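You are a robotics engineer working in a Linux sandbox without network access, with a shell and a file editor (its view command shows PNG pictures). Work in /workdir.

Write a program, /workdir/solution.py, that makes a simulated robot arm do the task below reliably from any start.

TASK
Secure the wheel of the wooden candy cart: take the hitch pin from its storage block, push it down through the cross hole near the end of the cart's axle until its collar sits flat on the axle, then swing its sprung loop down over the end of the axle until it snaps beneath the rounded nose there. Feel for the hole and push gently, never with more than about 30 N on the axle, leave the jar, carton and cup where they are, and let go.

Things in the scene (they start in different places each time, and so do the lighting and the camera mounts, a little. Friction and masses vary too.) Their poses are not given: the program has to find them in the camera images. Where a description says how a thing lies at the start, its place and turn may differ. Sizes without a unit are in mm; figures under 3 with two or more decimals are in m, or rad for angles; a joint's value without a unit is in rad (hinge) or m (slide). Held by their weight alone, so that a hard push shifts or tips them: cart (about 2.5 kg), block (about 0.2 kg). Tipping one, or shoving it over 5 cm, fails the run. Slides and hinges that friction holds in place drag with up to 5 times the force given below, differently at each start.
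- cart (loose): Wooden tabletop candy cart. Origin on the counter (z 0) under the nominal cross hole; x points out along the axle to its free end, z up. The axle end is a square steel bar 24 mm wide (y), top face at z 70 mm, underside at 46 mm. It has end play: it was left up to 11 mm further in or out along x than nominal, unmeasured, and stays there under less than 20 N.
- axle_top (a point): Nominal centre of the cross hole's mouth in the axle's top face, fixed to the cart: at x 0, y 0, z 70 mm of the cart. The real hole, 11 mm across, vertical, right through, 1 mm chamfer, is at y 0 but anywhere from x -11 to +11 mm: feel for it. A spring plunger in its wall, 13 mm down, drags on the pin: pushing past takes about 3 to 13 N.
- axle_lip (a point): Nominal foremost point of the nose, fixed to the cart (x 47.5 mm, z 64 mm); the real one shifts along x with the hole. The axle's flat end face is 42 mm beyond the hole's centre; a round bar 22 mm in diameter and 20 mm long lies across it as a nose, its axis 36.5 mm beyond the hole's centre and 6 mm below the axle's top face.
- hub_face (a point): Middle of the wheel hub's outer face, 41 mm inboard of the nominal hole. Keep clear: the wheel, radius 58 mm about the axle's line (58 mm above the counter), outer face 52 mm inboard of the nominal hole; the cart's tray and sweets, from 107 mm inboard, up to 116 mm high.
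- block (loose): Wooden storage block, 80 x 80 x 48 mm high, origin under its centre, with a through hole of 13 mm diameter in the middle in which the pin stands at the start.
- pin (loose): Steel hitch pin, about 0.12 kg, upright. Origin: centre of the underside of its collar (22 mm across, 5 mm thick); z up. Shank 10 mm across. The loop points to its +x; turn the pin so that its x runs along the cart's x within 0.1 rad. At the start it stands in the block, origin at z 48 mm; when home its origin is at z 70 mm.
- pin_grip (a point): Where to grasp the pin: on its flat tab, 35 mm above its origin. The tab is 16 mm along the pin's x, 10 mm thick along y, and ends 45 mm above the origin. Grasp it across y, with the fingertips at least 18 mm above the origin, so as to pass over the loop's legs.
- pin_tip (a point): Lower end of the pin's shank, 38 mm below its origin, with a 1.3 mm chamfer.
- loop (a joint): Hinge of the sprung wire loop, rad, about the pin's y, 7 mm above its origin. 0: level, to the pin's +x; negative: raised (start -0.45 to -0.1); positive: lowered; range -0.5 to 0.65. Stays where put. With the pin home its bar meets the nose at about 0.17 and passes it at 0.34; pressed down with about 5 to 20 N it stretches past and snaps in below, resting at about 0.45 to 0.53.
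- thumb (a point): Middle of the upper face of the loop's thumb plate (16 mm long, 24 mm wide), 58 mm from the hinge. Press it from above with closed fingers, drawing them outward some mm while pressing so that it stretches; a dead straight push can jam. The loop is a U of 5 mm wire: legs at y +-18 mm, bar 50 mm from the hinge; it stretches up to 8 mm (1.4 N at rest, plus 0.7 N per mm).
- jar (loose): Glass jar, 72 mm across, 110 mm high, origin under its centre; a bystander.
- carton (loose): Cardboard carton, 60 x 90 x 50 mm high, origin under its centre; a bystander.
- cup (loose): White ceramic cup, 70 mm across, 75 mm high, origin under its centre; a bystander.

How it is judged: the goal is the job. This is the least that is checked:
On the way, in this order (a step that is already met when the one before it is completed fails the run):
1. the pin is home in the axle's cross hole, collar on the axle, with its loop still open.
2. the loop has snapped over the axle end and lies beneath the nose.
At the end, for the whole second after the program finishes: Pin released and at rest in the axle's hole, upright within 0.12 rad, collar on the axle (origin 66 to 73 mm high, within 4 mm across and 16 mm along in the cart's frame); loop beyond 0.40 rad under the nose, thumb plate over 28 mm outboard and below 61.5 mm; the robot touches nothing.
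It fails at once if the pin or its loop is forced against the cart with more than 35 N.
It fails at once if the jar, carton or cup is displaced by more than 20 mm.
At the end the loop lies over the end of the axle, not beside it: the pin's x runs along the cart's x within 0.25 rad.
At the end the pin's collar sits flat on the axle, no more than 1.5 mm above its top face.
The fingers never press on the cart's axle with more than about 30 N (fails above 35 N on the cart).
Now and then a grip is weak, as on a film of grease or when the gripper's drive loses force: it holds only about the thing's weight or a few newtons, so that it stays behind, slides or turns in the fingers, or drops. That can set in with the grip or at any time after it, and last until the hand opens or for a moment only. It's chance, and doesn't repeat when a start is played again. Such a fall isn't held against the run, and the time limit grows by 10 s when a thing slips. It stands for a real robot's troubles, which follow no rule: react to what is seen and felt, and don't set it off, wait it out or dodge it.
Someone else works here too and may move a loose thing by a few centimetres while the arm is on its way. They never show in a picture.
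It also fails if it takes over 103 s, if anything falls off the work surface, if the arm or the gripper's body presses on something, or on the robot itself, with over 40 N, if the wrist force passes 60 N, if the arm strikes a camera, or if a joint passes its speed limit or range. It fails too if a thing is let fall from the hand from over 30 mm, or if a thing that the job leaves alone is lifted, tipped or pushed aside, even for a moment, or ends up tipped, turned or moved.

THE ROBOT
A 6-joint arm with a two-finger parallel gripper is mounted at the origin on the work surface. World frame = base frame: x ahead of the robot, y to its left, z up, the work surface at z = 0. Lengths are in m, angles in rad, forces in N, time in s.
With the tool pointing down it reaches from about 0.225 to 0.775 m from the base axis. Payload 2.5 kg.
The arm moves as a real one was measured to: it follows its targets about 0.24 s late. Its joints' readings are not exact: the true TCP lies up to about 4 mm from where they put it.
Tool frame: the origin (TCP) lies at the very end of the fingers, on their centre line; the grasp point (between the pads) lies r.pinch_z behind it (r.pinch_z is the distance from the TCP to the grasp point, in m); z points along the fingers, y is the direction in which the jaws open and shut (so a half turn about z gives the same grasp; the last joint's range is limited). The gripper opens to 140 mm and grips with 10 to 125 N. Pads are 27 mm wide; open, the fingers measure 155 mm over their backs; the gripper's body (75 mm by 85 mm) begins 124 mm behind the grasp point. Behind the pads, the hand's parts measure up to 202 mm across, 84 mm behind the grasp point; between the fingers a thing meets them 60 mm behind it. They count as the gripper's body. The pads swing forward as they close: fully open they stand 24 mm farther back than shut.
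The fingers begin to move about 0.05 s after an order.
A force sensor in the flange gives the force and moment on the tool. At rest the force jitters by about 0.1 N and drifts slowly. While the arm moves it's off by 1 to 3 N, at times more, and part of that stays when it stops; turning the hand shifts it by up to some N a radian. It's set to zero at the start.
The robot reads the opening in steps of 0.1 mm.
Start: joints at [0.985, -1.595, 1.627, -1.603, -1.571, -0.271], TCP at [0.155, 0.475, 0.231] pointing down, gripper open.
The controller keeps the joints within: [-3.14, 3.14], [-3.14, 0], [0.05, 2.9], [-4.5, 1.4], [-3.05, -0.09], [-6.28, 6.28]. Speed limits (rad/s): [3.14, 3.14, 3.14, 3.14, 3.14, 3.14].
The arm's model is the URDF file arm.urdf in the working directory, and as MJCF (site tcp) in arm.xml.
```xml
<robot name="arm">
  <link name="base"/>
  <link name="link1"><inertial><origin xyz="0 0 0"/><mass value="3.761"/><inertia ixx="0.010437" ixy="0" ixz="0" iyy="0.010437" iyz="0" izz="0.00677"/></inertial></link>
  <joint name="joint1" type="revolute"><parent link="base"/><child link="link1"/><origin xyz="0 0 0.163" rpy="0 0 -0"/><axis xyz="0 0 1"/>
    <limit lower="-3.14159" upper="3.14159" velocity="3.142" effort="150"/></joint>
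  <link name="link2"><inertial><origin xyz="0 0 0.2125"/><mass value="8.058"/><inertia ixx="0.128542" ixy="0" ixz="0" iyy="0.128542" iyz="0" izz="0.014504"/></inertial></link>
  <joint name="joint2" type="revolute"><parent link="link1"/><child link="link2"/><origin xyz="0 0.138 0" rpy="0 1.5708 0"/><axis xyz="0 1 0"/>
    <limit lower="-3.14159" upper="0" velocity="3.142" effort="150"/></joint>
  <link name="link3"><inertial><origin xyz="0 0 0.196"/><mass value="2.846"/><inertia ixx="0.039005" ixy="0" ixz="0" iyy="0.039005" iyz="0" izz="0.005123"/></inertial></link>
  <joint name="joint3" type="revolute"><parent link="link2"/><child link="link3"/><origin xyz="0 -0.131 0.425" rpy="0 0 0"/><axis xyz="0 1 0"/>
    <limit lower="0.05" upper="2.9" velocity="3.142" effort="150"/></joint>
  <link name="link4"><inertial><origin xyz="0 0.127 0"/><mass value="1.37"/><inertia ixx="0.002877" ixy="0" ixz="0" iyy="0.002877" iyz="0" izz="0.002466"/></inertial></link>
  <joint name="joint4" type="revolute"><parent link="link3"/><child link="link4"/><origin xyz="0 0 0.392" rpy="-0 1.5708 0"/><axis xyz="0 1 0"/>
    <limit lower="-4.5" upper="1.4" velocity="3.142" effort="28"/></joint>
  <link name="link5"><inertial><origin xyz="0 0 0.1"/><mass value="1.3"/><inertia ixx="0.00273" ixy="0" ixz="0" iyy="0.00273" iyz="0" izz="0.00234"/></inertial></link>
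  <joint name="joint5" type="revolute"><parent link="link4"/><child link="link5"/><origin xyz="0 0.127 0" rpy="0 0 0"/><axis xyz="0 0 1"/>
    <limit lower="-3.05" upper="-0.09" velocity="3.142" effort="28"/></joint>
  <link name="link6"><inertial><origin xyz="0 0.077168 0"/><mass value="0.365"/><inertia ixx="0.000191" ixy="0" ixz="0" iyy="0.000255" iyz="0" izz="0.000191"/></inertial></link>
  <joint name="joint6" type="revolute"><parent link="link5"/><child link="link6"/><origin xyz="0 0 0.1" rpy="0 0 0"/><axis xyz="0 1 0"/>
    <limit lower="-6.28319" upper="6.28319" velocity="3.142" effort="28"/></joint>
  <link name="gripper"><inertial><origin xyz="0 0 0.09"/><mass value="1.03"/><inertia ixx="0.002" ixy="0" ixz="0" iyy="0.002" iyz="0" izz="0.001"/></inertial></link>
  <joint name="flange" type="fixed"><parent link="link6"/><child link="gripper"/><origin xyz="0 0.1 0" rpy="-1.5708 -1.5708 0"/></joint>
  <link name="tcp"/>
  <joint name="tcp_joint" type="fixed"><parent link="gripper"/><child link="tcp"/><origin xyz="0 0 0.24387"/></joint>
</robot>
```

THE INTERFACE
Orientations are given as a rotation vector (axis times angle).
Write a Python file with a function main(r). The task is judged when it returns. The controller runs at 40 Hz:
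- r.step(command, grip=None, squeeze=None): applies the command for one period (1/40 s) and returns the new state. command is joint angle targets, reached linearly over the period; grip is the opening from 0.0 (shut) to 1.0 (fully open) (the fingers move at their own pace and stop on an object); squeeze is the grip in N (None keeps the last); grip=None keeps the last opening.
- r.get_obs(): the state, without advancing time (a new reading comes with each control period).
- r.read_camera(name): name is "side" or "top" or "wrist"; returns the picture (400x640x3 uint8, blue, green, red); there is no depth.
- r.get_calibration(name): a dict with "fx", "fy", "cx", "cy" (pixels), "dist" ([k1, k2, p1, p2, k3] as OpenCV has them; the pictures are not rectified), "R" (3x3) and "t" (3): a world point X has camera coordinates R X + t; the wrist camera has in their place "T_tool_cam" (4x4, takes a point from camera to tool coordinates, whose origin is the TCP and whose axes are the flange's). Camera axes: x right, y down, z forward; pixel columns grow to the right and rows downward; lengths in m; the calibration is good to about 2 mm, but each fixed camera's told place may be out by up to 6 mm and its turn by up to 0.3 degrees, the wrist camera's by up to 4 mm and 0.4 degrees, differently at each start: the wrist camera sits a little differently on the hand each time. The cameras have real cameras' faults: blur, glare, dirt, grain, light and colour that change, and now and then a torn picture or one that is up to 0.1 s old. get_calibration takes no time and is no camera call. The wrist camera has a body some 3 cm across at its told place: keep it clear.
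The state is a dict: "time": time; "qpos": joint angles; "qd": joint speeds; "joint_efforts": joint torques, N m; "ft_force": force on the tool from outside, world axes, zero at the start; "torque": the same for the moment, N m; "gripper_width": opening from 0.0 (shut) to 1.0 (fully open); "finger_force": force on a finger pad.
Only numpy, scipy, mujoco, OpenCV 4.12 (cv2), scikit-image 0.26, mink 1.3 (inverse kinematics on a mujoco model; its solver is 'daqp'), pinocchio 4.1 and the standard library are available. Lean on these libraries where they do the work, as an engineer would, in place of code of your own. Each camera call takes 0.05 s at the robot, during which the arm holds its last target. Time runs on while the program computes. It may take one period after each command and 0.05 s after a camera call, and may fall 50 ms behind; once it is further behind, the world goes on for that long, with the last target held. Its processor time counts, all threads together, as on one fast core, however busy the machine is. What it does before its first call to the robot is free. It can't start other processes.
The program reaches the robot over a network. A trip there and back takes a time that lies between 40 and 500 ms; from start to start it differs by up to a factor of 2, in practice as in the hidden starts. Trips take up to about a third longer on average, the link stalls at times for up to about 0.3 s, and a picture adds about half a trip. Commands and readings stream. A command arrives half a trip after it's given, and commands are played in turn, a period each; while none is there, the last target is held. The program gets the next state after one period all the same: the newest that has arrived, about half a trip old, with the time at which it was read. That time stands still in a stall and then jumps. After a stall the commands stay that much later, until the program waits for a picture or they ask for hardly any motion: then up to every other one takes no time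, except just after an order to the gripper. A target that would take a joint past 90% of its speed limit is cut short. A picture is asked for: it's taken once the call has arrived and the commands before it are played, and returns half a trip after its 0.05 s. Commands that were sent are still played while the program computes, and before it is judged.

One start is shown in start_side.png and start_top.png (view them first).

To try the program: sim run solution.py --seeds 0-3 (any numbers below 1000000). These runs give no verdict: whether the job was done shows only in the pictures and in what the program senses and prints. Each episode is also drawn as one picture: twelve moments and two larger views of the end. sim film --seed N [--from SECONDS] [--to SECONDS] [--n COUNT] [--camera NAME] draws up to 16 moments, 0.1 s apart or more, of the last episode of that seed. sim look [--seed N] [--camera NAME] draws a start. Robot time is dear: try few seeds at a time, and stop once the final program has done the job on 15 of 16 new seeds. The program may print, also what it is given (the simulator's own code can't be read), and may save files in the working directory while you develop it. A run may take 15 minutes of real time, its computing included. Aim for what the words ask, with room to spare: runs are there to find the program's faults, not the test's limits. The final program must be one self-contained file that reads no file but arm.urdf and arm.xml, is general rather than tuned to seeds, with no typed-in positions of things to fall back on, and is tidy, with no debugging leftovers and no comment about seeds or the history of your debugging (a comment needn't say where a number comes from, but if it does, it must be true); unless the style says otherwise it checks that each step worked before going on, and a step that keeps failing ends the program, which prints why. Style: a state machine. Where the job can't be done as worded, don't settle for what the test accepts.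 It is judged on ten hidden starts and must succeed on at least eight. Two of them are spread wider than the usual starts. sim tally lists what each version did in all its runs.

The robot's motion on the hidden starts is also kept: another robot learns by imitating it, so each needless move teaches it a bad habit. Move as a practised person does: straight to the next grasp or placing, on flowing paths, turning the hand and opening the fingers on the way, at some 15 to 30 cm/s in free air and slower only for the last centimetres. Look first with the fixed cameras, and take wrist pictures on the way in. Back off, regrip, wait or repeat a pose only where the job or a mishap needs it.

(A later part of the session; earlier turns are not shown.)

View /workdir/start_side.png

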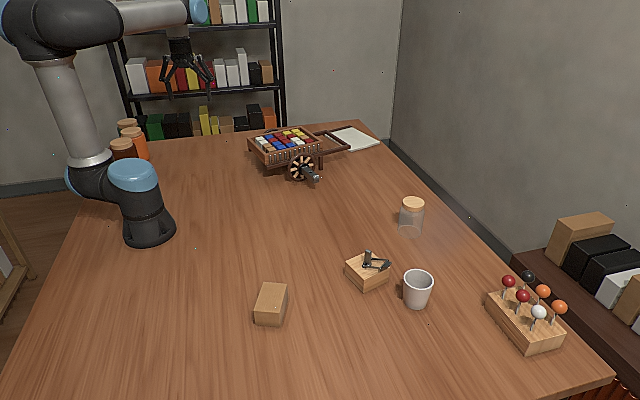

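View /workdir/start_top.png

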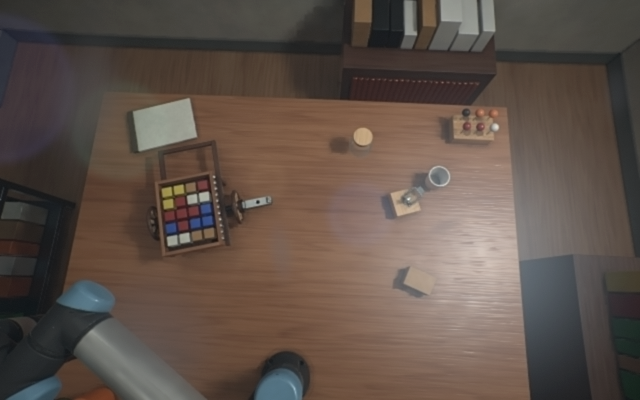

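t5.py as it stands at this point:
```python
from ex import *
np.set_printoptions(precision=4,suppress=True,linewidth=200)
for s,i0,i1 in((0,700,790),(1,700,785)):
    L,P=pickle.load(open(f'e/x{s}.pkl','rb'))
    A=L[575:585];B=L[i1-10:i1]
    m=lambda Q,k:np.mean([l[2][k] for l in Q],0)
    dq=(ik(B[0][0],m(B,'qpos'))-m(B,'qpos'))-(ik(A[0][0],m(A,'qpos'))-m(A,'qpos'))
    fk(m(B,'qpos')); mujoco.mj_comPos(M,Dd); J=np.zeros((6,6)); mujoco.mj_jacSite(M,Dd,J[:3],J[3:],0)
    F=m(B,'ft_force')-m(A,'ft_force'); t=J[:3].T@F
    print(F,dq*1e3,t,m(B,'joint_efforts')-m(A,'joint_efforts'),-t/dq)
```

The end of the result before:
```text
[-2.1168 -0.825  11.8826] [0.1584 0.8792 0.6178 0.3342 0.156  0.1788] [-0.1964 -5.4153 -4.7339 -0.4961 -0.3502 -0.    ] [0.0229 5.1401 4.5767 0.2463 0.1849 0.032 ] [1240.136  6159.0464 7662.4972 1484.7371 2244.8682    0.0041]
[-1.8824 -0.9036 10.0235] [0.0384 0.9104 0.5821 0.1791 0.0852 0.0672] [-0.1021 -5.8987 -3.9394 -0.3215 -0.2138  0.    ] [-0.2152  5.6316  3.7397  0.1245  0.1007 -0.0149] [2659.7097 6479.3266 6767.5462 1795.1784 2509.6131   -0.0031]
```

```bash
cd /workdir; cat > solution.py <<'E'
"""Pin the candy cart's wheel: fetch the hitch pin, seat it in the axle, snap its loop shut.

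The fixed cameras find cart and pin roughly.  The wrist camera, calibrated on the
fingers it sees, then measures the pin and the hole.  Contact is made by feel.

A pose is (x, y, z, yaw, pitch) of a frame with z up.  The hand frame has its origin
at the TCP and its x towards the wrist camera; it is held parallel to the pin's frame,
so the camera looks down through the loop.  Units are m, rad, N and s unless marked mm.
"""
import cv2
import mink
import mujoco
import numpy as np
from scipy.optimize import least_squares
from scipy.spatial.transform import Rotation

cv2.setNumThreads(1)

# ---------------------------------------------------------------- sizes and settings
DT = 1 / 40
BLOCK_TOP, AXLE_TOP, SWEETS_TOP = 0.048, 0.070, 0.112
SWEETS_TO_HOLE = 0.211          # middle of the tray to the nominal hole, along the axle
SHANK, TAB_TOP, HINGE_Z = 0.038, 0.045, 0.007
PLATE_END, PLATE_FACE = 0.067, 0.002    # thumb plate: end from the hinge, face above the wire's centre
PAD_HALF = 0.0135
JAW_SPAN = 0.140

GRIP_HEIGHT = 0.024             # fingertips above the pin's origin
OPEN, SQUEEZE = 0.35, 50.0
LOOK_HEIGHT = 0.110             # fingertips above the pin's origin while looking at it
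CARRY_Z = 0.190                 # the pin's tip clears the jar and the wheel
FAST, NEAR, SLIDE = 0.28, 0.10, 0.025
PUSH_LIMIT = 24.0               # most that a push could reach if it were blocked outright

JOINT_STIFFNESS = np.array([6500, 6500, 6500, 1700, 1700, 1700.0])     # N m/rad
GRIP_COMPLIANCE = 0.035e-3      # m/N that the joint readings don't show
FLIP = np.diag([1.0, -1.0, -1.0, 1.0])      # hand frame <-> tool frame


class Failure(Exception):
    """The job cannot go on."""


# ---------------------------------------------------------------- geometry
def frame(x=0.0, y=0.0, z=0.0, yaw=0.0, pitch=0.0):
    c, s, cp, sp = np.cos(yaw), np.sin(yaw), np.cos(pitch), np.sin(pitch)
    return np.array([[c * cp, -s, c * sp, x], [s * cp, c, s * sp, y], [-sp, 0, cp, z], [0, 0, 0, 1]])


def pose_of(T):
    return np.array([*T[:3, 3], np.arctan2(-T[0, 1], T[1, 1]), np.arctan2(-T[2, 0], T[2, 2])])


def apply(T, points):
    return np.asarray(points) @ T[:3, :3].T + T[:3, 3]


def shifted(pose, x=0.0, y=0.0, z=0.0):
    """The pose moved along its own heading, to its left, and straight up."""
    c, s = np.cos(pose[3]), np.sin(pose[3])
    return pose + np.array([c * x - s * y, s * x + c * y, z, 0, 0])


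def wrap(angle):
    return (angle + np.pi) % (2 * np.pi) - np.pi


# ---------------------------------------------------------------- fixed cameras
def paint(half, ground, boxes, block_turn=None):
    """A plan drawing, 1 mm a pixel; boxes are (x0, x1, y0, y1, colour)."""
    image = np.full((2 * half + 1, 2 * half + 1, 3), ground, np.uint8)
    for turn in [] if block_turn is None else np.atleast_1d(block_turn):
        corners = cv2.boxPoints(((half, half), (80, 80), float(turn)))
        cv2.fillPoly(image, [corners.round().astype(np.int32)], (100, 160, 200))
    for x0, x1, y0, y1, colour in boxes:
        cv2.rectangle(image, (half + x0, half + y0), (half + x1, half + y1), colour, -1)
    return image


def draw_tray():
    colours = dict(Y=(60, 205, 220), T=(75, 125, 170), R=(55, 55, 165), W=(215, 215, 215), B=(185, 90, 65))
    boxes = [(-81, 81, -103, 103, (30, 35, 50))]
    for j, row in enumerate(['WWTT', 'BRBB', 'RRRB', 'YRWW', 'YYTR']):
        for i, sweet in enumerate(row):
            x, y = 38 * i - 57, 38 * j - 76
            boxes.append((x - 16, x + 16, y - 16, y + 16, colours[sweet]))
    return paint(110, (70, 100, 145), boxes)


def draw_pin(block_turn):
    wire = (115, 118, 120)
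    return paint(72, (75, 112, 160), [
        (0, 48, -16, 16, (75, 115, 145)), (-3, 48, 16, 20, wire), (-3, 48, -20, -16, wire),
        (46, 50, -20, 20, wire), (50, 65, -12, 12, (170, 170, 170)),
        (-3, 3, -20, 20, (80, 82, 85)), (-10, 10, -10, 10, (90, 92, 95))], block_turn)


TRAY_DRAWING = draw_tray()
PIN_DRAWINGS = [draw_pin(turn) for turn in range(0, 90, 15)]
PIN_DRAWING = np.mean(PIN_DRAWINGS, axis=0).astype(np.uint8)


class FixedView:
    """A fixed camera's picture, in which plan drawings are sought."""

    def __init__(self, image, calibration):
        self.image, self.cal = cv2.GaussianBlur(image, (0, 0), 0.7), calibration

    @staticmethod
    def features(image, cell):
        """Local contrast in brightness and colour, which changes of the light leave alone."""
        b, g, r = cv2.split(np.log(image.astype(np.float32) + 12))
        f = cv2.merge([0.8 * g, g - r, b - g])
        return f - cv2.GaussianBlur(f, (0, 0), 0.016 / cell)

    def plan(self, xs, ys, z):
        c = self.cal
        p = np.stack(np.broadcast_arrays(xs[None], ys[:, None], z), -1) @ c['R'].T + c['t']
        uv = p[..., :2] / p[..., 2:]
        r2 = (uv ** 2).sum(-1, keepdims=True)
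        uv = uv * (1 + c['dist'][0] * r2 + c['dist'][1] * r2 ** 2) * [c['fx'], c['fy']] + [c['cx'], c['cy']]
        return cv2.remap(self.image, uv.astype(np.float32), None, cv2.INTER_LINEAR, borderMode=cv2.BORDER_REPLICATE)

    def match(self, drawing, z, centre, reach, cell, yaws, count=1):
        """The best places for a drawing at height z, as (score, pose)."""
        half, mm = drawing.shape[0] // 2, cell * 1000
        m = int(half / mm)
        xs, ys = (c + cell * np.arange(-n - m, n + m + 1)
                  for c, n in zip(centre[:2], np.ceil(np.broadcast_to(reach, 2) / cell)))
        plan = self.features(self.plan(xs, ys, z), cell)
        drawing = cv2.GaussianBlur(drawing, (0, 0), max(2.5, mm / 2))
        scores = []
        for yaw in yaws:
            turn = mm * frame(yaw=-yaw)[:2, :2]
            small = cv2.warpAffine(drawing, np.c_[turn, half - turn @ [m, m]], (2 * m + 1, 2 * m + 1),
                                   flags=cv2.INTER_LINEAR | cv2.WARP_INVERSE_MAP, borderMode=cv2.BORDER_REPLICATE)
            scores.append(cv2.matchTemplate(plan, self.features(small, cell), cv2.TM_CCOEFF_NORMED))
        scores = np.array(scores)
        best, found = scores.max(0), []
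        for _ in range(count):
            _, score, _, (i, j) = cv2.minMaxLoc(best)
            found.append((score, np.array([xs[i + m], ys[j + m], z, yaws[scores[:, j, i].argmax()], 0])))
            cv2.circle(best, (i, j), int(0.05 / cell), -1, -1)
        return found

    def find_hole(self):
        """Score and pose of the nominal cross hole, from the sweets in the cart's tray."""
        _, tray = self.match(TRAY_DRAWING, SWEETS_TOP, (0.48, 0), (0.36, 0.70), 0.012,
                             np.arange(-np.pi, np.pi, 0.2))[0]
        score, tray = self.match(TRAY_DRAWING, SWEETS_TOP, tray, 0.012, 0.004,
                                 tray[3] + np.arange(-0.14, 0.15, 0.02))[0]
        return score, shifted(tray, x=SWEETS_TO_HOLE, z=AXLE_TOP - SWEETS_TOP)

    def find_pin(self):
        """Score and pose of the pin standing in its block."""
        z, found = BLOCK_TOP + HINGE_Z, []
        for _, rough in self.match(PIN_DRAWING, z, (0.48, 0), (0.30, 0.60), 0.006,
                                   np.arange(-np.pi, np.pi, 0.4), count=3):
            found += [self.match(drawing, z, rough, 0.008, 0.004, rough[3] + np.array([-0.2, 0, 0.2]))[0]
                      for drawing in PIN_DRAWINGS]
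        score, pin = max(found, key=lambda item: item[0])
        return score, shifted(pin, z=-HINGE_Z)


# ---------------------------------------------------------------- wrist camera
def outline(segments, step):
    """Segments (mm), the thing on their left as the camera sees it, cut into short pieces (m)."""
    pieces = []
    for a, b in np.array(segments, float):
        points = np.linspace(a, b, max(1, round(np.linalg.norm(b - a) / step)) + 1)
        pieces += zip(points[:-1], points[1:])
    return np.array(pieces) / 1000


def with_mirror(segments):
    return segments + [((b[0], -b[1], b[2]), (a[0], -a[1], a[2])) for a, b in segments]


# The fingers' silhouette in the hand frame, at the opening OPEN.
FINGER_EDGES = np.concatenate([
    outline(with_mirror([((13.5, 25.3, 2.2), (13.5, 31, 2.2)), ((13.5, 48.5, 78.3), (13.5, 52, 78.3)),
                         ((13.5, 37.5, 88), (13.5, 40.5, 88))]), 1.5),
    outline(with_mirror([((13.5, 31.7, 4), (13.5, 31.7, 40)), ((13.5, 54.2, 88), (13.5, 56, 125))]), 5),
    outline([((-12, -24.9, 1), (12, -24.9, 1)), ((-13.5, -25.3, 55), (-13.5, -25.3, 4))], 5)[:, ::-1]])
LOOP_EDGES = outline(with_mirror([
    ((50, 20.5, 0), (5, 20.5, 0)), ((6, 15.5, 0), (46, 15.5, 0)), ((47.5, 14, 0), (47.5, 0, 0)),
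    ((52.5, 13, 0), (52.5, 19, 0)), ((65, 12, 1.3), (54, 12, 1.3)), ((67, 0, 1.3), (67, 11, 1.3))]), 4.5)
HINGE_EDGES = outline(with_mirror([((-3, 20.5, 7), (-3, 15.5, 7))]), 2)
TAB_EDGES = outline(with_mirror([((-8, 4.5, 45), (-8, 0, 45)), ((7, 5, 45), (-7, 5, 45))]), 4)
RIM = [(5.8 * np.cos(a), -5.8 * np.sin(a), -0.5) for a in np.linspace(0, 2 * np.pi, 17)]
HOLE_EDGES = outline(list(zip(RIM[:-1], RIM[1:])), 5)
AXLE_EDGES = np.concatenate([HOLE_EDGES, outline(with_mirror([
    ((41, 12, 0), (-28, 12, 0)), ((47.5, 0, -6), (47.5, 9, -6))]), 4.5)])


def loop_frame(angle):
    return frame(z=HINGE_Z, pitch=angle)


def pin_edges(pose, loop, tab=True):
    edges = [apply(loop_frame(loop), LOOP_EDGES), HINGE_EDGES] + [TAB_EDGES] * tab
    return apply(frame(*pose), np.concatenate(edges))


class EdgeImage:
    """Fits outlines to the places where a picture's value falls from the thing to its background."""

    def __init__(self, image, weights, hidden=None):
        log = np.log(cv2.GaussianBlur(image.astype(np.float32), (0, 0), 0.9) + 10)
        self.value = log @ np.float32(weights)
        self.visible = np.ones_like(self.value) if hidden is None else np.float32(hidden == 0)

    @staticmethod
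    def normals(pieces):
        along = pieces[:, 1] - pieces[:, 0]
        return np.c_[-along[:, 1], along[:, 0]] / np.linalg.norm(along, axis=1)[:, None]

    def search(self, model, guesses, reach):
        """Slide each guess over the picture by up to reach pixels; return the best one.

        The first two parameters of a guess must move the outline across the picture."""
        soft = cv2.pyrDown(self.value)
        slope = np.array([cv2.Sobel(soft, cv2.CV_32F, *order, scale=-1 / 8) for order in ((1, 0), (0, 1))])
        size = np.hypot(*slope)
        slope *= self.visible[::2, ::2] / (size + 2 * np.median(size) + 0.004)
        n = reach // 2
        slope = np.pad(slope, ((0, 0), (n + 1, n + 1), (n + 1, n + 1)))
        results = []
        for guess in guesses:
            pieces = model(guess)
            score = np.zeros((2 * n + 1, 2 * n + 1), np.float32)
            cells = np.clip((pieces.mean(1) / 2).round().astype(int) + 1, 0, np.array(soft.shape[::-1]) + 1)
            for (u, v), (nu, nv) in zip(cells, self.normals(pieces).astype(np.float32)):
                window = slope[:, v:v + 2 * n + 1, u:u + 2 * n + 1]
                score += nu * window[0] + nv * window[1]
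            _, best, _, place = cv2.minMaxLoc(score)
            results.append((best, guess, pieces.mean((0, 1)) + 2.0 * (np.array(place) - n)))
        _, guess, middle = max(results, key=lambda item: item[0])
        xy = least_squares(lambda p: model(np.r_[p, guess[2:]]).mean((0, 1)) - middle, guess[:2], method='lm').x
        return np.r_[xy, guess[2:]]

    def measure(self, pieces, reach):
        """Each piece's strongest edge within reach pixels: point, normal, strength, and whether in view."""
        normal, steps = self.normals(pieces), np.arange(-reach - 0.5, reach + 0.6, 0.5)
        feet = np.linspace(pieces[:, 0], pieces[:, 1], 9, axis=1)[:, 1::2]
        grid = np.float32(feet[:, :, None] + normal[:, None, None] * steps[:, None]).reshape(-1, len(steps), 2)
        value, seen = (cv2.remap(layer, grid, None, cv2.INTER_LINEAR).reshape(len(pieces), 4, -1).mean(1)
                       for layer in (self.value, self.visible))
        fall = (value[:, :-2] - value[:, 2:]) * (seen[:, 1:-1] > 0.7)
        rows, k = np.arange(len(pieces)), fall.argmax(1).clip(1, len(steps) - 4)
        before, peak, after = fall[rows, k - 1], fall[rows, k], fall[rows, k + 1]
        offset = steps[k + 1] + np.clip((before - after) / np.minimum(before - 2 * peak + after, -1e-6), -1, 1) / 4
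        return pieces.mean(1) + normal * offset[:, None], normal, peak, seen[:, len(steps) // 2] > 0.9

    def fit(self, model, start, spread, prior=None):
        """Refine the parameters, which stay near their prior by the given spread.

        Returns them, which pieces lie on an edge, and which are in view.  A further
        unknown takes up the even swelling of an outline by blur and glare."""
        prior, spread = np.r_[start if prior is None else prior, 0], np.r_[spread, 0.2]
        z, eye = (np.r_[start, 0] - prior) / spread, np.eye(len(spread))
        for reach in (5, 4, 3, 3, 2, 2):
            x = (prior + z * spread)[:-1]
            pieces = model(x)
            point, normal, strength, seen = self.measure(pieces, reach)
            middle = pieces.mean(1)
            moves = [(model(x + 0.01 * (spread * e)[:-1]).mean(1) - middle) * 100 for e in eye[:-1]]
            jacobian = np.c_[np.einsum('kij,ij->ik', moves, normal), np.full(len(pieces), spread[-1])]
            gap = ((point - middle) * normal).sum(1) - z[-1] * spread[-1]
            trust = np.clip(strength / max(0.01, np.percentile(strength, 60)), 0, 1) * seen
            step = np.zeros_like(z)
            for _ in range(4):
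                weight = trust / (1 + ((gap - jacobian @ step) / (0.35 * reach)) ** 2) / 0.7 ** 2
                step = np.linalg.solve(jacobian.T * weight @ jacobian + eye, jacobian.T * weight @ gap - z)
            z = z + step
        on_edge = (np.abs(gap - jacobian @ step) < 1.0) & (strength > 0.012) & seen
        return (prior + z * spread)[:-1], on_edge, seen


class WristCamera:
    """Measures fingers, pin and axle in the wrist camera's pictures."""
    DARK, STEEL, AXLE = (0, -0.3, -0.7), (1, 0, -0.8), (1, 0, -0.4)     # weights of log blue, green, red

    def __init__(self, calibration):
        self.focal = np.array([calibration['fx'], calibration['fy']])
        self.centre = np.array([calibration['cx'], calibration['cy']])
        self.told = self.mount = FLIP @ calibration['T_tool_cam']
        self.calibrated = False

    def project(self, points, camera):
        p = (points - camera[:3, 3]) @ camera[:3, :3]
        return p[..., :2] / p[..., 2:] * self.focal + self.centre

    def calibrate(self, image):
        """Find where the camera really sits, from the fingers' silhouette."""
        def mount(x):
            T = self.told.copy()
            T[:3, 3] += x[:3]
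            T[:3, :3] = T[:3, :3] @ Rotation.from_rotvec(x[3:]).as_matrix()
            return T

        def model(x):
            return self.project(FINGER_EDGES, mount(x))

        edges = EdgeImage(image, self.DARK)
        guesses = [np.array([x, y, z, 0, 0, 0]) for x, y, z in
                   np.array(np.meshgrid(*[[-0.003, 0, 0.003]] * 3)).reshape(3, -1).T]
        x, on_edge, _ = edges.fit(model, edges.search(model, guesses, 6), [0.003] * 3 + [0.003] * 3, np.zeros(6))
        if on_edge.mean() > 0.5:
            self.mount, self.calibrated = mount(x), True
        return on_edge.mean()

    def find_pin(self, image, hand, near, turns, loops, z_spread):
        """An upright pin near a pose: its pose, its loop's angle, and the share of its outline seen."""
        def model(x):
            return self.project(pin_edges(x[:4], x[4]), hand @ self.mount)

        edges = EdgeImage(image, self.STEEL)
        guesses = [np.r_[near[:3], near[3] + turn, loop] for turn in turns for loop in loops]
        x, on_edge, _ = edges.fit(model, edges.search(model, guesses, 110), [0.01, 0.01, z_spread, 0.2, 0.3])
        return np.r_[x[:4], 0], x[4], on_edge.mean()

    def find_held_pin(self, image, held, loop):
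        """The gripped pin, upright at a known height: its pose in the hand, loop angle, and share seen."""
        def model(x):
            return self.project(pin_edges(x[:4], x[4], tab=False), self.mount)

        edges, guess = EdgeImage(image, self.STEEL), np.r_[held[:4], loop]
        x, on_edge, _ = edges.fit(model, edges.search(model, [guess], 12), [0.003, 0.002, 0.001, 0.03, 0.04], guess)
        return np.r_[x[:4], 0], x[4], on_edge.mean()

    def find_slipped_pin(self, image, held, loop):
        """The gripped pin after it slid or turned between the pads: its pose in the hand and share seen."""
        def model(x):
            return self.project(pin_edges(x, loop, tab=False), self.mount)

        edges, tab = EdgeImage(image, self.STEEL), frame(z=0.035)
        guesses = [pose_of(frame(*held) @ tab @ frame(z=drop, pitch=tilt) @ np.linalg.inv(tab))
                   for drop in (0, -0.008, -0.016) for tilt in np.arange(-0.15, 0.8, 0.15)]
        x, on_edge, _ = edges.fit(model, edges.search(model, guesses, 10), [0.002, 0.002, 0.008, 0.02, 0.2])
        return x, on_edge.mean()

    def hidden_by(self, shape, held, loop):
        """Mask of what the fingers and the held pin cover."""
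        mask, pin = np.zeros(shape[:2], np.uint8), frame(*held)
        on_loop = [[(0, y - 4, 0), (54, y - 4, 0), (54, y + 4, 0), (0, y + 4, 0)] for y in (-18, 18)]
        on_loop += [[(46, -22, 0), (54, -22, 0), (54, 22, 0), (46, 22, 0)],
                    [(50, -14, 1), (69, -14, 1), (69, 14, 1), (50, 14, 1)]]
        on_pin = [[(5, -22, 7), (-30, -22, 7), (-30, 22, 7), (5, 22, 7)],
                  [(0, -12, 3), (9, -10, 3), (15, 0, 3), (9, 10, 3), (0, 12, 3)]]
        on_hand = [[(14.5, -14, 0), (-90, -90, 0), (-90, 90, 0), (14.5, 14, 0)]]
        for T, polygons in ((pin @ loop_frame(loop), on_loop), (pin, on_pin), (np.eye(4), on_hand)):
            for polygon in polygons:
                corners = self.project(apply(T, np.array(polygon) / 1000), self.mount)
                cv2.fillPoly(mask, [corners.round().astype(np.int32)], 1)
        return mask

    def find_hole(self, image, hand, near, hidden, reach):
        """The cross hole near a pose: its pose, and the shares seen of its rim and of the bar's sides."""
        def model(x):
            return self.project(apply(frame(x[0], x[1], AXLE_TOP, x[2]), AXLE_EDGES), hand @ self.mount)

        edges, rim = EdgeImage(image, self.AXLE, hidden), len(HOLE_EDGES)
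        guesses = [np.r_[near[:2], near[3] + turn] for turn in (0, -0.1, 0.1, -0.2, 0.2)]
        x, on_edge, seen = edges.fit(model, edges.search(model, guesses, reach), [0.01, 0.01, 0.1])
        return (np.array([x[0], x[1], AXLE_TOP, x[2], 0]),
                on_edge[:rim].mean(), on_edge[rim:].sum() / max(10, seen[rim:].sum()))


# ---------------------------------------------------------------- arm
class Arm:
    """Cartesian motion and force sensing on top of the joint controller."""

    def __init__(self, connect):
        self.model = mujoco.MjModel.from_xml_path('arm.xml')
        self.command, self.reading = mink.Configuration(self.model), mink.Configuration(self.model)
        self.task = mink.FrameTask('tcp', 'site', position_cost=1.0, orientation_cost=1.0)
        self.limits = [mink.ConfigurationLimit(self.model)]
        self.robot = connect
        self.state = self.robot.get_obs()
        self.command.update(self.state['qpos'])
        self.target = pose_of(self.hand())
        self.recent, self.zero = [], np.zeros(3)

    def hand(self):
        """The hand's frame as last read."""
        self.reading.update(self.state['qpos'])
        return self.reading.get_transform_frame_to_world('tcp', 'site').as_matrix() @ FLIP

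    def force(self):
        return np.mean(self.recent[-3:], axis=0) - self.zero

    def tare(self):
        self.zero = np.mean(self.recent, axis=0)

    def opening(self):
        return self.state['gripper_width'] * JAW_SPAN

    def step(self, pose=None, **gripper):
        if pose is not None:
            self.target = np.array(pose)
            self.task.set_target(mink.SE3.from_matrix(frame(*pose) @ FLIP))
            for _ in range(2):
                self.command.integrate_inplace(
                    mink.solve_ik(self.command, [self.task], DT, 'daqp', 1e-9, limits=self.limits), DT)
        self.state = self.robot.step(self.command.q, **gripper)
        self.recent = self.recent[-5:] + [self.state['ft_force']]

    def path(self, legs, blend=0.45):
        """Poses, a period apart, through (pose, speed) legs, with rounded corners and soft ends."""
        poses, times = [self.target], [0.0]
        for pose, speed in legs:
            change = pose - poses[-1]
            change[3] = wrap(change[3]) if abs(change[3]) > 1.5 * np.pi else change[3]
            poses.append(poses[-1] + change)
            times.append(times[-1] + max(np.linalg.norm(change[:3]) / speed, np.abs(change[3:]).max() / 1.3, DT))
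        window = np.hanning(round(blend / DT) + 2)[1:-1]
        clock = np.arange(2 - len(window), np.ceil(times[-1] / DT) + len(window)) * DT
        return np.array([np.convolve(np.interp(clock, times, values), window / window.sum(), 'valid')
                         for values in np.array(poses).T]).T

    def move(self, legs, stop=None, blend=0.45, **gripper):
        """Follow the legs; returns False if stop() cut the move short."""
        for pose in self.path(legs, blend):
            self.step(pose, **gripper)
            gripper = {}
            if stop and stop():
                return False
        return True

    def wait(self, done, seconds):
        for _ in range(round(seconds / DT)):
            if done():
                return True
            self.step()
        return done()

    def settle(self, within=0.002):
        self.wait(lambda: np.linalg.norm(self.hand()[:3, 3] - self.target[:3]) < within, 1.5)

    def picture(self, name):
        image = self.robot.read_camera(name)
        self.state = self.robot.get_obs()
        return image

    def room_to_push(self, limit=PUSH_LIMIT):
        """How much lower the target may go so that, if blocked now, the force ends at the limit.

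        The readings are old and the arm lags, so this counts the travel ordered but not yet seen."""
        height, force = self.hand()[2, 3], self.force()[2]
        jacobian = np.zeros((3, 6))
        mujoco.mj_jacSite(self.model, self.reading.data, jacobian, None, self.model.site('tcp').id)
        give = (jacobian[2] ** 2 / JOINT_STIFFNESS).sum()
        pending = height - self.target[2] - force * give
        return (limit - force) * (give + GRIP_COMPLIANCE) - pending

    def push_step(self, speed, sideways=(0, 0), limit=PUSH_LIMIT):
        """One period of pushing down, as fast as the force limit allows."""
        down = np.clip(0.25 * self.room_to_push(limit), -speed * DT, speed * DT)
        self.step(self.target + [*sideways, -down, 0, 0])

    def yielding(self):
        """A period's sideways step that gives way to the force felt."""
        force = self.force()[:2]
        size = np.linalg.norm(force)
        return force / max(size, 1e-6) * np.clip((size - 1.5) * 0.3e-3, 0, 0.003) * DT


# ---------------------------------------------------------------- the job
class Job:
    """State machine: each state is a method that returns the next one."""
    TRIES = dict(survey=4, look_at_pin=8, grasp=6, aim=8, search=3, seat=5, press=3, check=5)

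    def __init__(self, robot):
        self.arm = Arm(robot)
        self.camera = WristCamera(robot.get_calibration('wrist'))
        self.pin = self.hole = None     # poses in the world
        self.held = None                # the pin's pose in the hand
        self.loop = -0.28               # the loop's angle
        self.in_axle = False

    def run(self):
        state, visits = self.survey, {}
        while state:
            name = state.__name__
            visits[name] = visits.get(name, 0) + 1
            if visits[name] > self.TRIES.get(name, np.inf):
                raise Failure(f'"{name}" did not work in {self.TRIES[name]} tries')
            state = state()

    def say(self, text):
        print(f'{self.arm.state["time"]:5.1f} s  {text}')

    def fixed_view(self, name):
        return FixedView(self.arm.picture(name), self.arm.robot.get_calibration(name))

    def wrist_view(self):
        self.arm.settle()
        return self.arm.picture('wrist'), self.arm.hand()

    def hand_for(self, pin):
        """The hand's pose that puts the held pin at a pose."""
        hand = pose_of(frame(*pin) @ np.linalg.inv(frame(*self.held)))
        hand[3] = pin[3] + wrap(hand[3] - pin[3])
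        return hand

    def tip_depth(self):
        """How far below the axle's top the held pin's tip is ordered to be."""
        return AXLE_TOP - apply(frame(*self.arm.target) @ frame(*self.held), [0, 0, -SHANK])[2]

    def fingers_empty(self):
        return self.arm.opening() < 0.004

    def survey(self):
        """Find cart and pin with the top camera."""
        view = self.fixed_view('top')
        (cart_score, hole), (pin_score, pin) = view.find_hole(), view.find_pin()
        self.say(f'survey: cart match {cart_score:.2f}, pin match {pin_score:.2f}')
        if cart_score > 0.5:
            self.hole = hole
        if self.hole is None or pin_score < 0.33:
            return self.survey
        hand = self.arm.target
        natural_yaw = hand[3] + np.arctan2(pin[1], pin[0]) - np.arctan2(hand[1], hand[0])
        pin[3] = natural_yaw + wrap(pin[3] - natural_yaw)
        self.hole[3] = pin[3] + wrap(self.hole[3] - pin[3])
        self.pin = pin
        return self.look_at_pin

    def look_at_pin(self):
        """Go above the pin, opening the fingers, and measure it with the wrist camera."""
        above = shifted(self.pin, z=LOOK_HEIGHT)
        self.arm.move([(above, FAST)], grip=OPEN, squeeze=SQUEEZE)
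        self.arm.wait(lambda: abs(self.arm.opening() - OPEN * JAW_SPAN) < 0.001, 1.0)
        image, hand = self.wrist_view()
        if not self.camera.calibrated:
            self.say(f'fingers: {self.camera.calibrate(image):.0%} of the outline seen')
        pin, loop, seen = self.camera.find_pin(image, hand, self.pin, np.arange(-0.36, 0.4, 0.12), (-0.18, -0.38),
                                               0.01 if self.in_axle else 0.002)
        self.say(f'pin: {seen:.0%} of the outline seen, loop at {loop:.2f}')
        if seen < 0.5:
            return self.look_at_pin if self.in_axle else self.survey
        if not self.in_axle:
            pin[2] = BLOCK_TOP
        self.pin, self.loop = pin, loop
        if np.linalg.norm(pin[:2] - above[:2]) > 0.03:
            return self.look_at_pin
        return self.grasp

    def grasp(self):
        """Come down astride the tab, close, and note how the pin sits in the hand."""
        arm, grip = self.arm, shifted(self.pin, z=GRIP_HEIGHT)
        arm.tare()
        clear = arm.move([(shifted(grip, z=0.035), 0.18), (grip, NEAR)], stop=lambda: arm.force()[2] > 8, blend=0.35)
        if not clear:
            self.say('grasp: the fingers met something')
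            return self.look_at_pin
        arm.settle(0.006)
        arm.step(grip=0.0)
        arm.wait(lambda: arm.state['finger_force'] > 0.6 * SQUEEZE or self.fingers_empty(), 1.2)
        image, hand = self.wrist_view()
        expected = np.array([0, 0, self.pin[2] - hand[2, 3], 0, 0])
        self.held, self.loop, seen = self.camera.find_held_pin(image, expected, self.loop)
        self.say(f'grasp: fingers {arm.opening() * 1000:.1f} mm apart, {seen:.0%} of the pin seen')
        if not 0.004 < arm.opening() < 0.012:
            return self.let_go
        self.held[2] = expected[2]
        return self.seat if self.in_axle else self.carry

    def let_go(self):
        """Open the fingers where they are, to take the pin anew."""
        self.arm.step(grip=OPEN)
        self.arm.wait(lambda: self.arm.opening() > 0.02, 1.0)
        return self.look_at_pin

    def lookout(self):
        """Hand pose from which the hole shows through the held pin's loop."""
        return shifted(self.hole, x=-0.008, z=CARRY_Z - AXLE_TOP)

    def carry(self):
        """Draw the pin straight out of the block and take it over the axle."""
        start, goal = self.arm.target, self.lookout()
        risen = start + 0.15 * (goal - start)
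        risen[2] = CARRY_Z
        if self.arm.move([(shifted(start, z=0.07), 0.16), (risen, FAST), (goal, FAST)], stop=self.fingers_empty):
            return self.aim
        return self.lost

    def lost(self):
        """The fingers are empty."""
        self.say('the pin has left the fingers')
        self.arm.step(grip=OPEN)
        return self.look_at_pin

    def aim(self):
        """Measure the held pin and the hole in one picture."""
        self.arm.move([(self.lookout(), NEAR)], blend=0.3) if np.abs(self.lookout() - self.arm.target).max() > 1e-3 else None
        image, hand = self.wrist_view()
        if self.fingers_empty():
            return self.lost
        held, loop, seen = self.camera.find_held_pin(image, self.held, self.loop)
        moved = np.linalg.norm(held[:2] - self.held[:2])
        if seen < 0.5 or moved > 0.001:
            held, seen = self.camera.find_slipped_pin(image, self.held, self.loop)
            self.say(f'aim: the pin has slipped {(self.held[2] - held[2]) * 1000:.1f} mm and {held[4]:.2f} rad')
        else:
            held[2:], self.loop = self.held[2:], loop
        hidden = self.camera.hidden_by(image.shape, held, self.loop)
        hole, rim, sides = self.camera.find_hole(image, hand, self.hole, hidden, 90)
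        self.say(f'aim: seen {seen:.0%} of the pin, {rim:.0%} of the rim, {sides:.0%} of the bar')
        if seen < 0.45:
            return self.aim
        self.held = held
        if sides < 0.5:
            return self.find_cart
        self.hole = hole
        return self.enter if rim > 0.55 else self.aim

    def find_cart(self):
        """The axle is not where it was: ask the fixed cameras again."""
        score, hole = max((self.fixed_view(name).find_hole() for name in ('top', 'side')), key=lambda item: item[0])
        self.say(f'cart: match {score:.2f}')
        if score > 0.4:
            hole[3] = self.hole[3] + wrap(hole[3] - self.hole[3])
            self.hole = hole
        return self.aim

    def enter(self):
        """Bring the tip to the hole's mouth and feel it in."""
        arm, mouth = self.arm, self.hand_for(shifted(self.hole, z=SHANK))
        arm.move([(shifted(mouth, z=0.02), 0.14), (shifted(mouth, z=0.003), 0.06)], stop=self.fingers_empty, blend=0.35)
        arm.settle(0.002)
        arm.tare()
        return self.seat if self.feel_in() else self.search

    def feel_in(self):
        """Lower the tip, letting the chamfers guide it; True once it is past them."""
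        arm, blocked = self.arm, 0
        while self.tip_depth() < 0.0045 and blocked < 0.5 and not self.fingers_empty():
            arm.push_step(0.012, arm.yielding(), limit=18)
            blocked = blocked + DT if arm.force()[2] > 10 else 0
        return blocked < 0.5

    def search(self):
        """The tip stands on the axle: slide it lightly along a spiral until it drops in."""
        self.say(f'search: blocked at depth {self.tip_depth() * 1000:.1f} mm')
        arm = self.arm
        for _ in range(40):
            arm.push_step(0.004, limit=5)
        centre, angle = arm.target.copy(), 0.0
        while angle < 5 * np.pi:
            radius = 0.0015 + 0.003 * angle / (2 * np.pi)
            angle += 0.008 * DT / radius
            goal = shifted(centre, x=radius * np.cos(angle), y=radius * np.sin(angle))
            arm.step(arm.target + np.clip(goal - arm.target, -0.0003, 0.0003))
            if arm.force()[2] < 1.5:
                arm.move([(np.r_[arm.hand()[:2, 3], centre[2:]], 0.02)], blend=0.1)
                if self.feel_in():
                    return self.seat
                break
        return self.aim

    def seat(self):
        """Push the pin past the plunger until its collar stops on the axle."""
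        arm = self.arm
        if self.fingers_empty():
            return self.lost
        margin = 0.008 if self.in_axle else 0.0025
        if self.in_axle:
            arm.tare()
        self.in_axle = True
        speed, drags = 0.005, [0.0]
        while self.tip_depth() < SHANK - margin and arm.force()[2] < 18:
            speed = min(speed + 0.1 * DT, SLIDE, 0.004 + 8 * (SHANK - margin - self.tip_depth()))
            arm.step(arm.target + [*arm.yielding(), -speed * DT, 0, 0])
        stopped, start = 0, arm.state['time']
        while stopped < 0.15 and self.tip_depth() < SHANK + margin + 0.002 and arm.state['time'] < start + 8:
            arm.push_step(0.012, arm.yielding())
            drags.append(arm.force()[2])
            stopped = stopped + DT if arm.force()[2] > 17 else 0
        self.pin = pose_of(arm.hand() @ frame(*self.held))
        self.pin[2] += arm.force()[2] * GRIP_COMPLIANCE
        self.pin[3:] = self.hole[3], 0
        error = self.pin[2] - AXLE_TOP
        self.say(f'seat: {arm.force()[2]:.0f} N with the collar {error * 1000:+.1f} mm from the axle')
        if stopped >= 0.15 and abs(error) < margin:
            return self.release
        self.pin[2] = max(self.pin[2], AXLE_TOP + 0.012)
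        return self.let_go

    def plate_height(self, x, angle):
        """Height above the pin's origin of the thumb plate's face, x outboard of the pin."""
        return HINGE_Z - x * np.tan(angle) + PLATE_FACE / np.cos(angle)

    def press_pose(self, angle):
        """Hand pose with the pads' inboard edge on the plate, drawn outward as the loop passes the nose."""
        edge = np.interp(angle, (0.12, 0.36), (0.0515, 0.0555))
        return shifted(self.pin, x=edge + PAD_HALF, z=self.plate_height(edge, angle))

    def release(self):
        """Ease off and open the fingers."""
        arm = self.arm
        arm.step(grip=0.17)
        arm.move([(np.r_[arm.target[:2], arm.hand()[2, 3] + 0.0005, arm.target[3:]], 0.02)], blend=0.1)
        arm.wait(lambda: arm.opening() > 0.015, 1.0)
        return self.press

    def press(self):
        """Arc over the loop, shutting the fingers, and press the thumb plate down past the nose."""
        arm, contact = self.arm, self.press_pose(0.08)
        over = max(self.plate_height(PLATE_END * np.cos(self.loop), min(self.loop, 0)) + 0.012, GRIP_HEIGHT + 0.006)
        height = max(over, arm.target[2] - self.pin[2])
        up = np.r_[arm.target[:2], self.pin[2] + height, self.pin[3:]]
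        shut = False
        for pose in arm.path([(shifted(up, x=0.012), 0.12), (np.r_[contact[:2], self.pin[2] + over, contact[3:]], 0.12),
                              (contact, 0.05)], blend=0.35):
            if not shut and apply(np.linalg.inv(frame(*self.pin)), pose[:3])[0] > 0.018:
                arm.step(pose, grip=0.0)
                shut = True
            else:
                arm.step(pose)
            if pose[2] > contact[2] + 0.012:
                arm.tare()
        angles = np.linspace(0.52, 0.08, 45)
        track = np.array([self.press_pose(angle) for angle in angles])
        end, start, peak = self.press_pose(0.49)[2], arm.state['time'], 0.0
        while arm.target[2] > end and arm.state['time'] < start + 10:
            xy = np.array([np.interp(arm.target[2], track[:, 2], track[:, k]) for k in (0, 1)])
            arm.push_step(0.02, xy - arm.target[:2], limit=27)
            peak = max(peak, arm.force()[2])
        arm.settle(0.001)
        self.say(f'press: {peak:.0f} N at most, {arm.force()[2]:.0f} N at the end')
        arm.move([(shifted(arm.target, x=0.004, z=0.04), 0.15), (shifted(self.pin, x=0.025, z=0.075), 0.2)], grip=OPEN)
        return self.check

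    def check(self):
        """Look whether the pin is down and its loop lies beneath the nose."""
        image, hand = self.wrist_view()
        pin, loop, seen = self.camera.find_pin(image, hand, self.pin, (0,), (-0.3, 0, 0.17, 0.35, 0.5), 0.002)
        self.say(f'check: {seen:.0%} of the pin seen, loop at {loop:.2f}')
        return None


def main(r):
    try:
        Job(r).run()
        print('done: the pin is home and its loop is shut')
    except Failure as failure:
        print(f'stopped: {failure}')
E
cat > devtail.py <<'E'


_main = main
def main(r):
    import pickle, io, contextlib, traceback
    L=[];P=[]
    class W:
        pinch_z=r.pinch_z
        def get_obs(s): return r.get_obs()
        def get_calibration(s,n): return r.get_calibration(n)
        def step(s,q,**k):
            o=r.step(q,**k); L.append((np.array(q),k,o)); return o
        def read_camera(s,n):
            im=r.read_camera(n); P.append((n,im,r.get_obs(),r.get_calibration(n))); return im
    calls=[]
    for cls,names in ((WristCamera,('calibrate','find_pin','find_held_pin','find_slipped_pin','find_hole')),):
        for n in names:
            def mk(f,n):
                def g(s,*a,**k):
                    out=f(s,*a,**k); calls.append((n,len(P)-1,a[1:],out,s.mount.copy())); return out
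                return g
            setattr(cls,n,mk(getattr(cls,n),n))
    try: _main(W())
    except Exception: print(traceback.format_exc())
    k='%05d'%(abs(r.get_calibration('top')['t'][0])*1e7%1e5); print('ID',k)
    pickle.dump((L,P,calls),open(f'/workdir/e/r{k}.pkl','wb'))
E
cat > go.sh <<'E'
cat solution.py devtail.py > dev.py; sim run dev.py --seeds $1 > last.txt; python - <<'P'
import re,os
t=open('last.txt').read()
for s,k in re.findall(r'seed (\d+): (?:.|\n)*?ID (\d+)',t):
    if os.path.exists(f'e/r{k}.pkl'): os.rename(f'e/r{k}.pkl',f'e/s{s}.pkl')
print('\n'.join(l.replace('(forces smoothed over 0.04 s; joint_speed as a share of its limit)','') for l in t.splitlines() if 'printed' not in l and ' ID ' not in l))
P
E
cat > t6.py <<'E'
from solution import *
import pickle,glob,time
np.set_printoptions(precision=3,suppress=True,linewidth=200)
for f in sorted(glob.glob('d/*'))[::3]:
    D=pickle.load(open(f,'rb')); t=time.process_time(); v=FixedView(D['top'],D['ctop']); print(v.find_hole(),v.find_pin(),FixedView(D['side'],D['cside']).find_hole(),time.process_time()-t)
for s,pin,hole in ((0,(.588,-.142,.048,-1.78,0),(.471,.109,.07,-1.57,0)),(1,(.385,-.19,.048,-1.45,0),(.559,.234,.07,-1.01,0))):
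    L,P=pickle.load(open(f'e/x{s}.pkl','rb')); C=WristCamera(P[0][3]); H=lambda i:P[i][2]@FLIP
    for i in (2,1,0):
        t=time.process_time();print('cal',C.calibrate(P[i][1]),(C.mount-C.told)[:3,3]*1e3,Rotation.from_matrix(C.told[:3,:3].T@C.mount[:3,:3]).as_rotvec()*1e3,time.process_time()-t)
    for i in (2,1,0):
        t=time.process_time();r=C.find_pin(P[i][1],H(i),np.array(pin),np.arange(-.36,.4,.12),(-.18,-.38),.002);print(r[0]*1e3,r[1:],time.process_time()-t)
    for i in (3,4,5,6):
        h=C.find_held_pin(P[i][1],np.array([0,0,-.025,0,0]),r[1]); print(h[0]*1e3,h[1:],C.find_slipped_pin(P[i][1],h[0],h[1]))
    for i in (5,6):
        t=time.process_time();q=C.find_hole(P[i][1],H(i),np.array(hole),C.hidden_by((400,640),h[0],h[1]),90);print(q[0]*1e3,q[1:],time.process_time()-t)
E
python t6.py
```

```text
(0.5877399444580078, array([ 0.47 ,  0.109,  0.07 , -1.582,  0.   ])) (0.6106167435646057, array([ 0.592, -0.132,  0.048, -1.742,  0.   ])) (0.575629472732544, array([ 0.462,  0.109,  0.07 , -1.602,  0.   ])) 0.24766906999999994
(0.6499789953231812, array([ 0.552,  0.115,  0.07 , -1.262,  0.   ])) (0.5794444680213928, array([ 0.468, -0.324,  0.048, -1.342,  0.   ])) (0.6638045310974121, array([ 0.552,  0.111,  0.07 , -1.262,  0.   ])) 0.24491547000000002
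(0.5800153017044067, array([ 0.562,  0.021,  0.07 , -1.522,  0.   ])) (0.45341429114341736, array([ 0.558, -0.126,  0.048, -1.542,  0.   ])) (0.6223832368850708, array([ 0.55 ,  0.021,  0.07 , -1.522,  0.   ])) 0.24233289999999985
(0.5027072429656982, array([ 0.514,  0.077,  0.07 , -1.542,  0.   ])) (0.6196401715278625, array([ 0.46 , -0.106,  0.048, -2.142,  0.   ])) (0.15704317390918732, array([ 0.216,  0.097,  0.07 , -1.382,  0.   ])) 0.24469414000000023
(0.5658350586891174, array([ 0.502,  0.145,  0.07 , -1.542,  0.   ])) (0.5591643452644348, array([ 0.516, -0.24 ,  0.048, -1.542,  0.   ])) (0.663508415222168, array([ 0.494,  0.133,  0.07 , -1.542,  0.   ])) 0.24504263999999987
(0.6161115765571594, array([ 0.539, -0.038,  0.07 , -1.502,  0.   ])) (0.678383469581604, array([ 0.45 , -0.168,  0.048, -1.142,  0.   ])) (0.6831967830657959, array([ 0.535, -0.022,  0.07 , -1.502,  0.   ])) 0.24676096000000003
(0.6513153314590454, array([ 0.614,  0.073,  0.07 , -1.542,  0.   ])) (0.5415900945663452, array([ 0.6  , -0.198,  0.048, -1.142,  0.   ])) (0.6476772427558899, array([ 0.614,  0.089,  0.07 , -1.542,  0.   ])) 0.23907264000000028
(0.588818371295929, array([ 0.607,  0.171,  0.07 , -1.422,  0.   ])) (0.5854573249816895, array([ 0.57 , -0.26 ,  0.048, -1.742,  0.   ])) (0.5497084259986877, array([ 0.591,  0.171,  0.07 , -1.442,  0.   ])) 0.2316353200000001
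cal 0.7627118644067796 [ 2.236  1.441 -0.885] [ 5.336 -1.892  0.612] 0.020046419999999898
cal 0.847457627118644 [ 2.269  1.469 -0.901] [ 5.432 -1.344  1.022] 0.017987270000000333
cal 0.7796610169491526 [ 3.377  2.297 -0.642] [1.229 3.508 6.36 ] 0.01778253999999979
[  589.71   -132.608    49.39  -1866.491     0.   ] (np.float64(-0.3029359180802576), np.float64(0.6764705882352942)) 0.021020189999999772
[  589.984  -132.158    50.586 -1871.319     0.   ] (np.float64(-0.27005582345726326), np.float64(0.8088235294117647)) 0.02088979999999996
[  590.24   -132.023    50.651 -1874.685     0.   ] (np.float64(-0.2558143286674368), np.float64(0.8970588235294118)) 0.020516740000000144
[ -5.142  -0.36  -23.567 -38.155   0.   ] (np.float64(-0.33325640379405835), np.float64(0.3448275862068966)) (array([-0.01 ,  0.   , -0.019, -0.046,  0.057]), np.float64(0.6551724137931034))
[ -3.921  -1.848 -25.104 -21.789   0.   ] (np.float64(-0.2935632218333831), np.float64(0.43103448275862066)) (array([-0.013, -0.001, -0.024, -0.042,  0.106]), np.float64(0.5344827586206896))
[ -9.04    0.035 -23.061 -42.275   0.   ] (np.float64(-0.32422700356109546), np.float64(0.7241379310344828)) (array([-0.012,  0.001, -0.018, -0.053,  0.106]), np.float64(0.7241379310344828))
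[ -8.579   0.058 -23.536 -41.211   0.   ] (np.float64(-0.3420654799609704), np.float64(0.7586206896551724)) (array([-0.008,  0.   , -0.022, -0.044, -0.011]), np.float64(0.7241379310344828))
[  464.28    108.324    70.    -1634.105     0.   ] (np.float64(0.75), np.float64(0.25)) 0.011212910000000242
[  464.26   108.58    70.   -1526.4      0.  ] (np.float64(0.625), np.float64(0.36363636363636365)) 0.010995620000000095
cal 0.6101694915254238 [ 1.467 -2.177 -1.441] [ 4.614 -0.002  1.353] 0.017170320000000405
cal 0.6949152542372882 [ 1.775 -2.022 -0.775] [3.778 0.741 2.959] 0.016395579999999743
cal 0.7627118644067796 [ 1.9   -2.6   -0.508] [ 3.057 -2.054  2.029] 0.016370640000000325
[  389.661  -195.909    48.083 -1407.822     0.   ] (np.float64(-0.11564488409181725), np.float64(0.8823529411764706)) 0.019558019999999843
[  389.922  -196.628    47.275 -1408.681     0.   ] (np.float64(-0.16651649816378247), np.float64(0.8823529411764706)) 0.01926010999999983
[  390.011  -196.497    47.948 -1406.334     0.   ] (np.float64(-0.13969590119709152), np.float64(0.8676470588235294)) 0.019592749999999715
[  6.893   0.849 -25.118  10.087   0.   ] (np.float64(-0.14073605977112974), np.float64(0.9137931034482759)) (array([ 0.007,  0.001, -0.025,  0.011, -0.002]), np.float64(0.9137931034482759))
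[  7.148   0.811 -23.894   6.111   0.   ] (np.float64(-0.11074717975236403), np.float64(0.7931034482758621)) (array([ 0.007,  0.001, -0.021, -0.001,  0.06 ]), np.float64(0.8620689655172413))
[  6.565   1.016 -24.296   7.176   0.   ] (np.float64(-0.11840063019634559), np.float64(0.7068965517241379)) (array([ 0.006,  0.001, -0.02 ,  0.001,  0.061]), np.float64(0.6206896551724138))
[  6.51    1.099 -24.017   5.469   0.   ] (np.float64(-0.11605602772896839), np.float64(0.7241379310344828)) (array([ 0.006,  0.001, -0.022,  0.003,  0.044]), np.float64(0.7586206896551724))
[ 562.328  228.092   70.    -967.027    0.   ] (np.float64(0.75), np.float64(0.7)) 0.009588259999999682
[ 562.339  228.116   70.    -980.986    0.   ] (np.float64(0.4375), np.float64(1.0)) 0.009651479999999601
```

```bash
cd /workdir; python - <<'E'
s=open('solution.py').read()
s=s.replace("def features(image, cell):","def features(image, blur):").replace("(0, 0), 0.016 / cell)","(0, 0), blur)")
s=s.replace("m = int(half / mm)\n","m = int(half / mm)\n        blur = m / 4.5\n").replace("self.plan(xs, ys, z), cell)","self.plan(xs, ys, z), blur)").replace("self.features(small, cell)","self.features(small, blur)")
s=s.replace("if cart_score > 0.5:","if cart_score > 0.4:")
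open('solution.py','w').write(s)
E
python - <<'E'
from solution import *
import pickle,glob
for f in sorted(glob.glob('d/*')):
    D=pickle.load(open(f,'rb')); v=FixedView(D['top'],D['ctop']); a=v.find_hole(); b=FixedView(D['side'],D['cside']).find_hole(); print('%.2f %.2f %.2f'%(a[0],b[0],v.find_pin()[0]),((a[1]-b[1])*1e3).round(),end='; ')
E
bash go.sh 1-3
```

```text
0.66 0.63 0.61 [12. -0.  0. 20.  0.]; 0.75 0.73 0.68 [-8. 16.  0.  0.  0.]; 0.67 0.71 0.62 [  0. -12.   0.   0.   0.]; 0.72 0.73 0.58 [0. 4. 0. 0. 0.]; 0.72 0.52 0.64 [  4. -16.   0.   0.   0.]; 0.66 0.66 0.57 [ 4. -8.  0.  0.  0.]; 0.65 0.70 0.45 [12.  0.  0.  0.  0.]; 0.63 0.74 0.55 [ 8. -8.  0.  0.  0.]; 0.73 0.72 0.57 [ -8. -16.   0.   0.   0.]; 0.56 0.35 0.62 [  0. -12.   0.   0.   0.]; 0.71 0.74 0.50 [-8. -4.  0.  0.  0.]; 0.63 0.72 0.53 [ 4. -0.  0. 20.  0.]; 0.63 0.73 0.56 [ 8. 12.  0.  0.  0.]; 0.68 0.74 0.50 [0. 0. 0. 0. 0.]; 0.71 0.72 0.57 [4. 4. 0. 0. 0.]; 0.68 0.75 0.68 [  4. -16.   0.   0.   0.]; 0.72 0.77 0.55 [0. 4. 0. 0. 0.]; 0.63 0.68 0.64 [0. 8. 0. 0. 0.]; 0.72 0.73 0.54 [  0. -16.   0.   0.   0.]; 0.61 0.73 0.56 [12. -8.  0.  0.  0.]; 0.67 0.77 0.58 [4. 8. 0. 0. 0.]; 0.64 0.59 0.59 [16.  1.  0. 20.  0.]; 0.72 0.73 0.62 [-4.  0.  0.  0.  0.]; 0.77 0.70 0.48 [ -8. -16.   0.   0.   0.]; seed 1: ran (29.89 s, 0.18 s of it while the program computed)
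  peaks : {'wrist_N': 52.73, 'joint_speed': 0.31}
      0.1 s  survey: cart match 0.75, pin match 0.68
      3.9 s  fingers: 83% of the outline seen
      3.9 s  pin: 90% of the outline seen, loop at -0.13
      5.6 s  grasp: fingers 7.3 mm apart, 83% of the pin seen
      8.8 s  aim: seen 74% of the pin, 88% of the rim, 100% of the bar
     13.9 s  seat: 26 N with the collar +0.8 mm from the axle
     27.0 s  press: 58 N at most, 32 N at the end
     28.5 s  check: 81% of the pin seen, loop at -0.03
    done: the pin is home and its loop is shut
seed 2: ran (30.99 s, 0.24 s of it while the program computed)
  peaks : {'wrist_N': 52.35, 'joint_speed': 0.29}; upsets: ['cart was moved 19 mm at 7.7 s']
      0.2 s  survey: cart match 0.56, pin match 0.62
      4.1 s  fingers: 95% of the outline seen
      4.1 s  pin: 57% of the outline seen, loop at -0.22
      6.0 s  grasp: fingers 7.3 mm apart, 55% of the pin seen
      8.3 s  aim: seen 72% of the pin, 50% of the rim, 92% of the bar
      9.3 s  aim: seen 72% of the pin, 100% of the rim, 100% of the bar
     14.9 s  seat: 26 N with the collar +0.5 mm from the axle
     28.1 s  press: 51 N at most, 27 N at the end
     29.6 s  check: 79% of the pin seen, loop at -0.03
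    done: the pin is home and its loop is shut
seed 3: ran (32.98 s, 0.56 s of it while the program computed)
  peaks : {'wrist_N': 19.97, 'joint_speed': 0.28}; upsets: ['cart was moved 25 mm at 2.2 s']
      0.2 s  survey: cart match 0.63, pin match 0.64
      4.5 s  fingers: 86% of the outline seen
      4.5 s  pin: 81% of the outline seen, loop at -0.29
      6.3 s  grasp: fingers 7.3 mm apart, 62% of the pin seen
      9.5 s  aim: the pin has slipped 0.4 mm and -0.05 rad
      9.5 s  aim: seen 81% of the pin, 38% of the rim, 33% of the bar
     10.0 s  cart: match 0.66
     11.2 s  aim: seen 72% of the pin, 25% of the rim, 64% of the bar
     11.9 s  aim: seen 72% of the pin, 25% of the rim, 75% of the bar
     12.5 s  aim: seen 78% of the pin, 56% of the rim, 82% of the bar
     15.8 s  search: blocked at depth 2.6 mm
     28.7 s  aim: the pin has slipped 0.6 mm and -0.02 rad
     28.7 s  aim: seen 76% of the pin, 31% of the rim, 46% of the bar
     29.3 s  cart: match 0.65
     30.3 s  aim: the pin has slipped -0.5 mm and -0.02 rad
     30.3 s  aim: seen 72% of the pin, 38% of the rim, 70% of the bar
     31.0 s  aim: seen 71% of the pin, 12% of the rim, 60% of the bar
     31.6 s  aim: seen 71% of the pin, 6% of the rim, 50% of the bar
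    stopped: "aim" did not work in 8 tries
seed 1 drawn, picture: /workdir/pics/film_30_1.png
seed 2 drawn, picture: /workdir/pics/film_30_2.png
seed 3 drawn, picture: /workdir/pics/film_30_3.png
3 run
```

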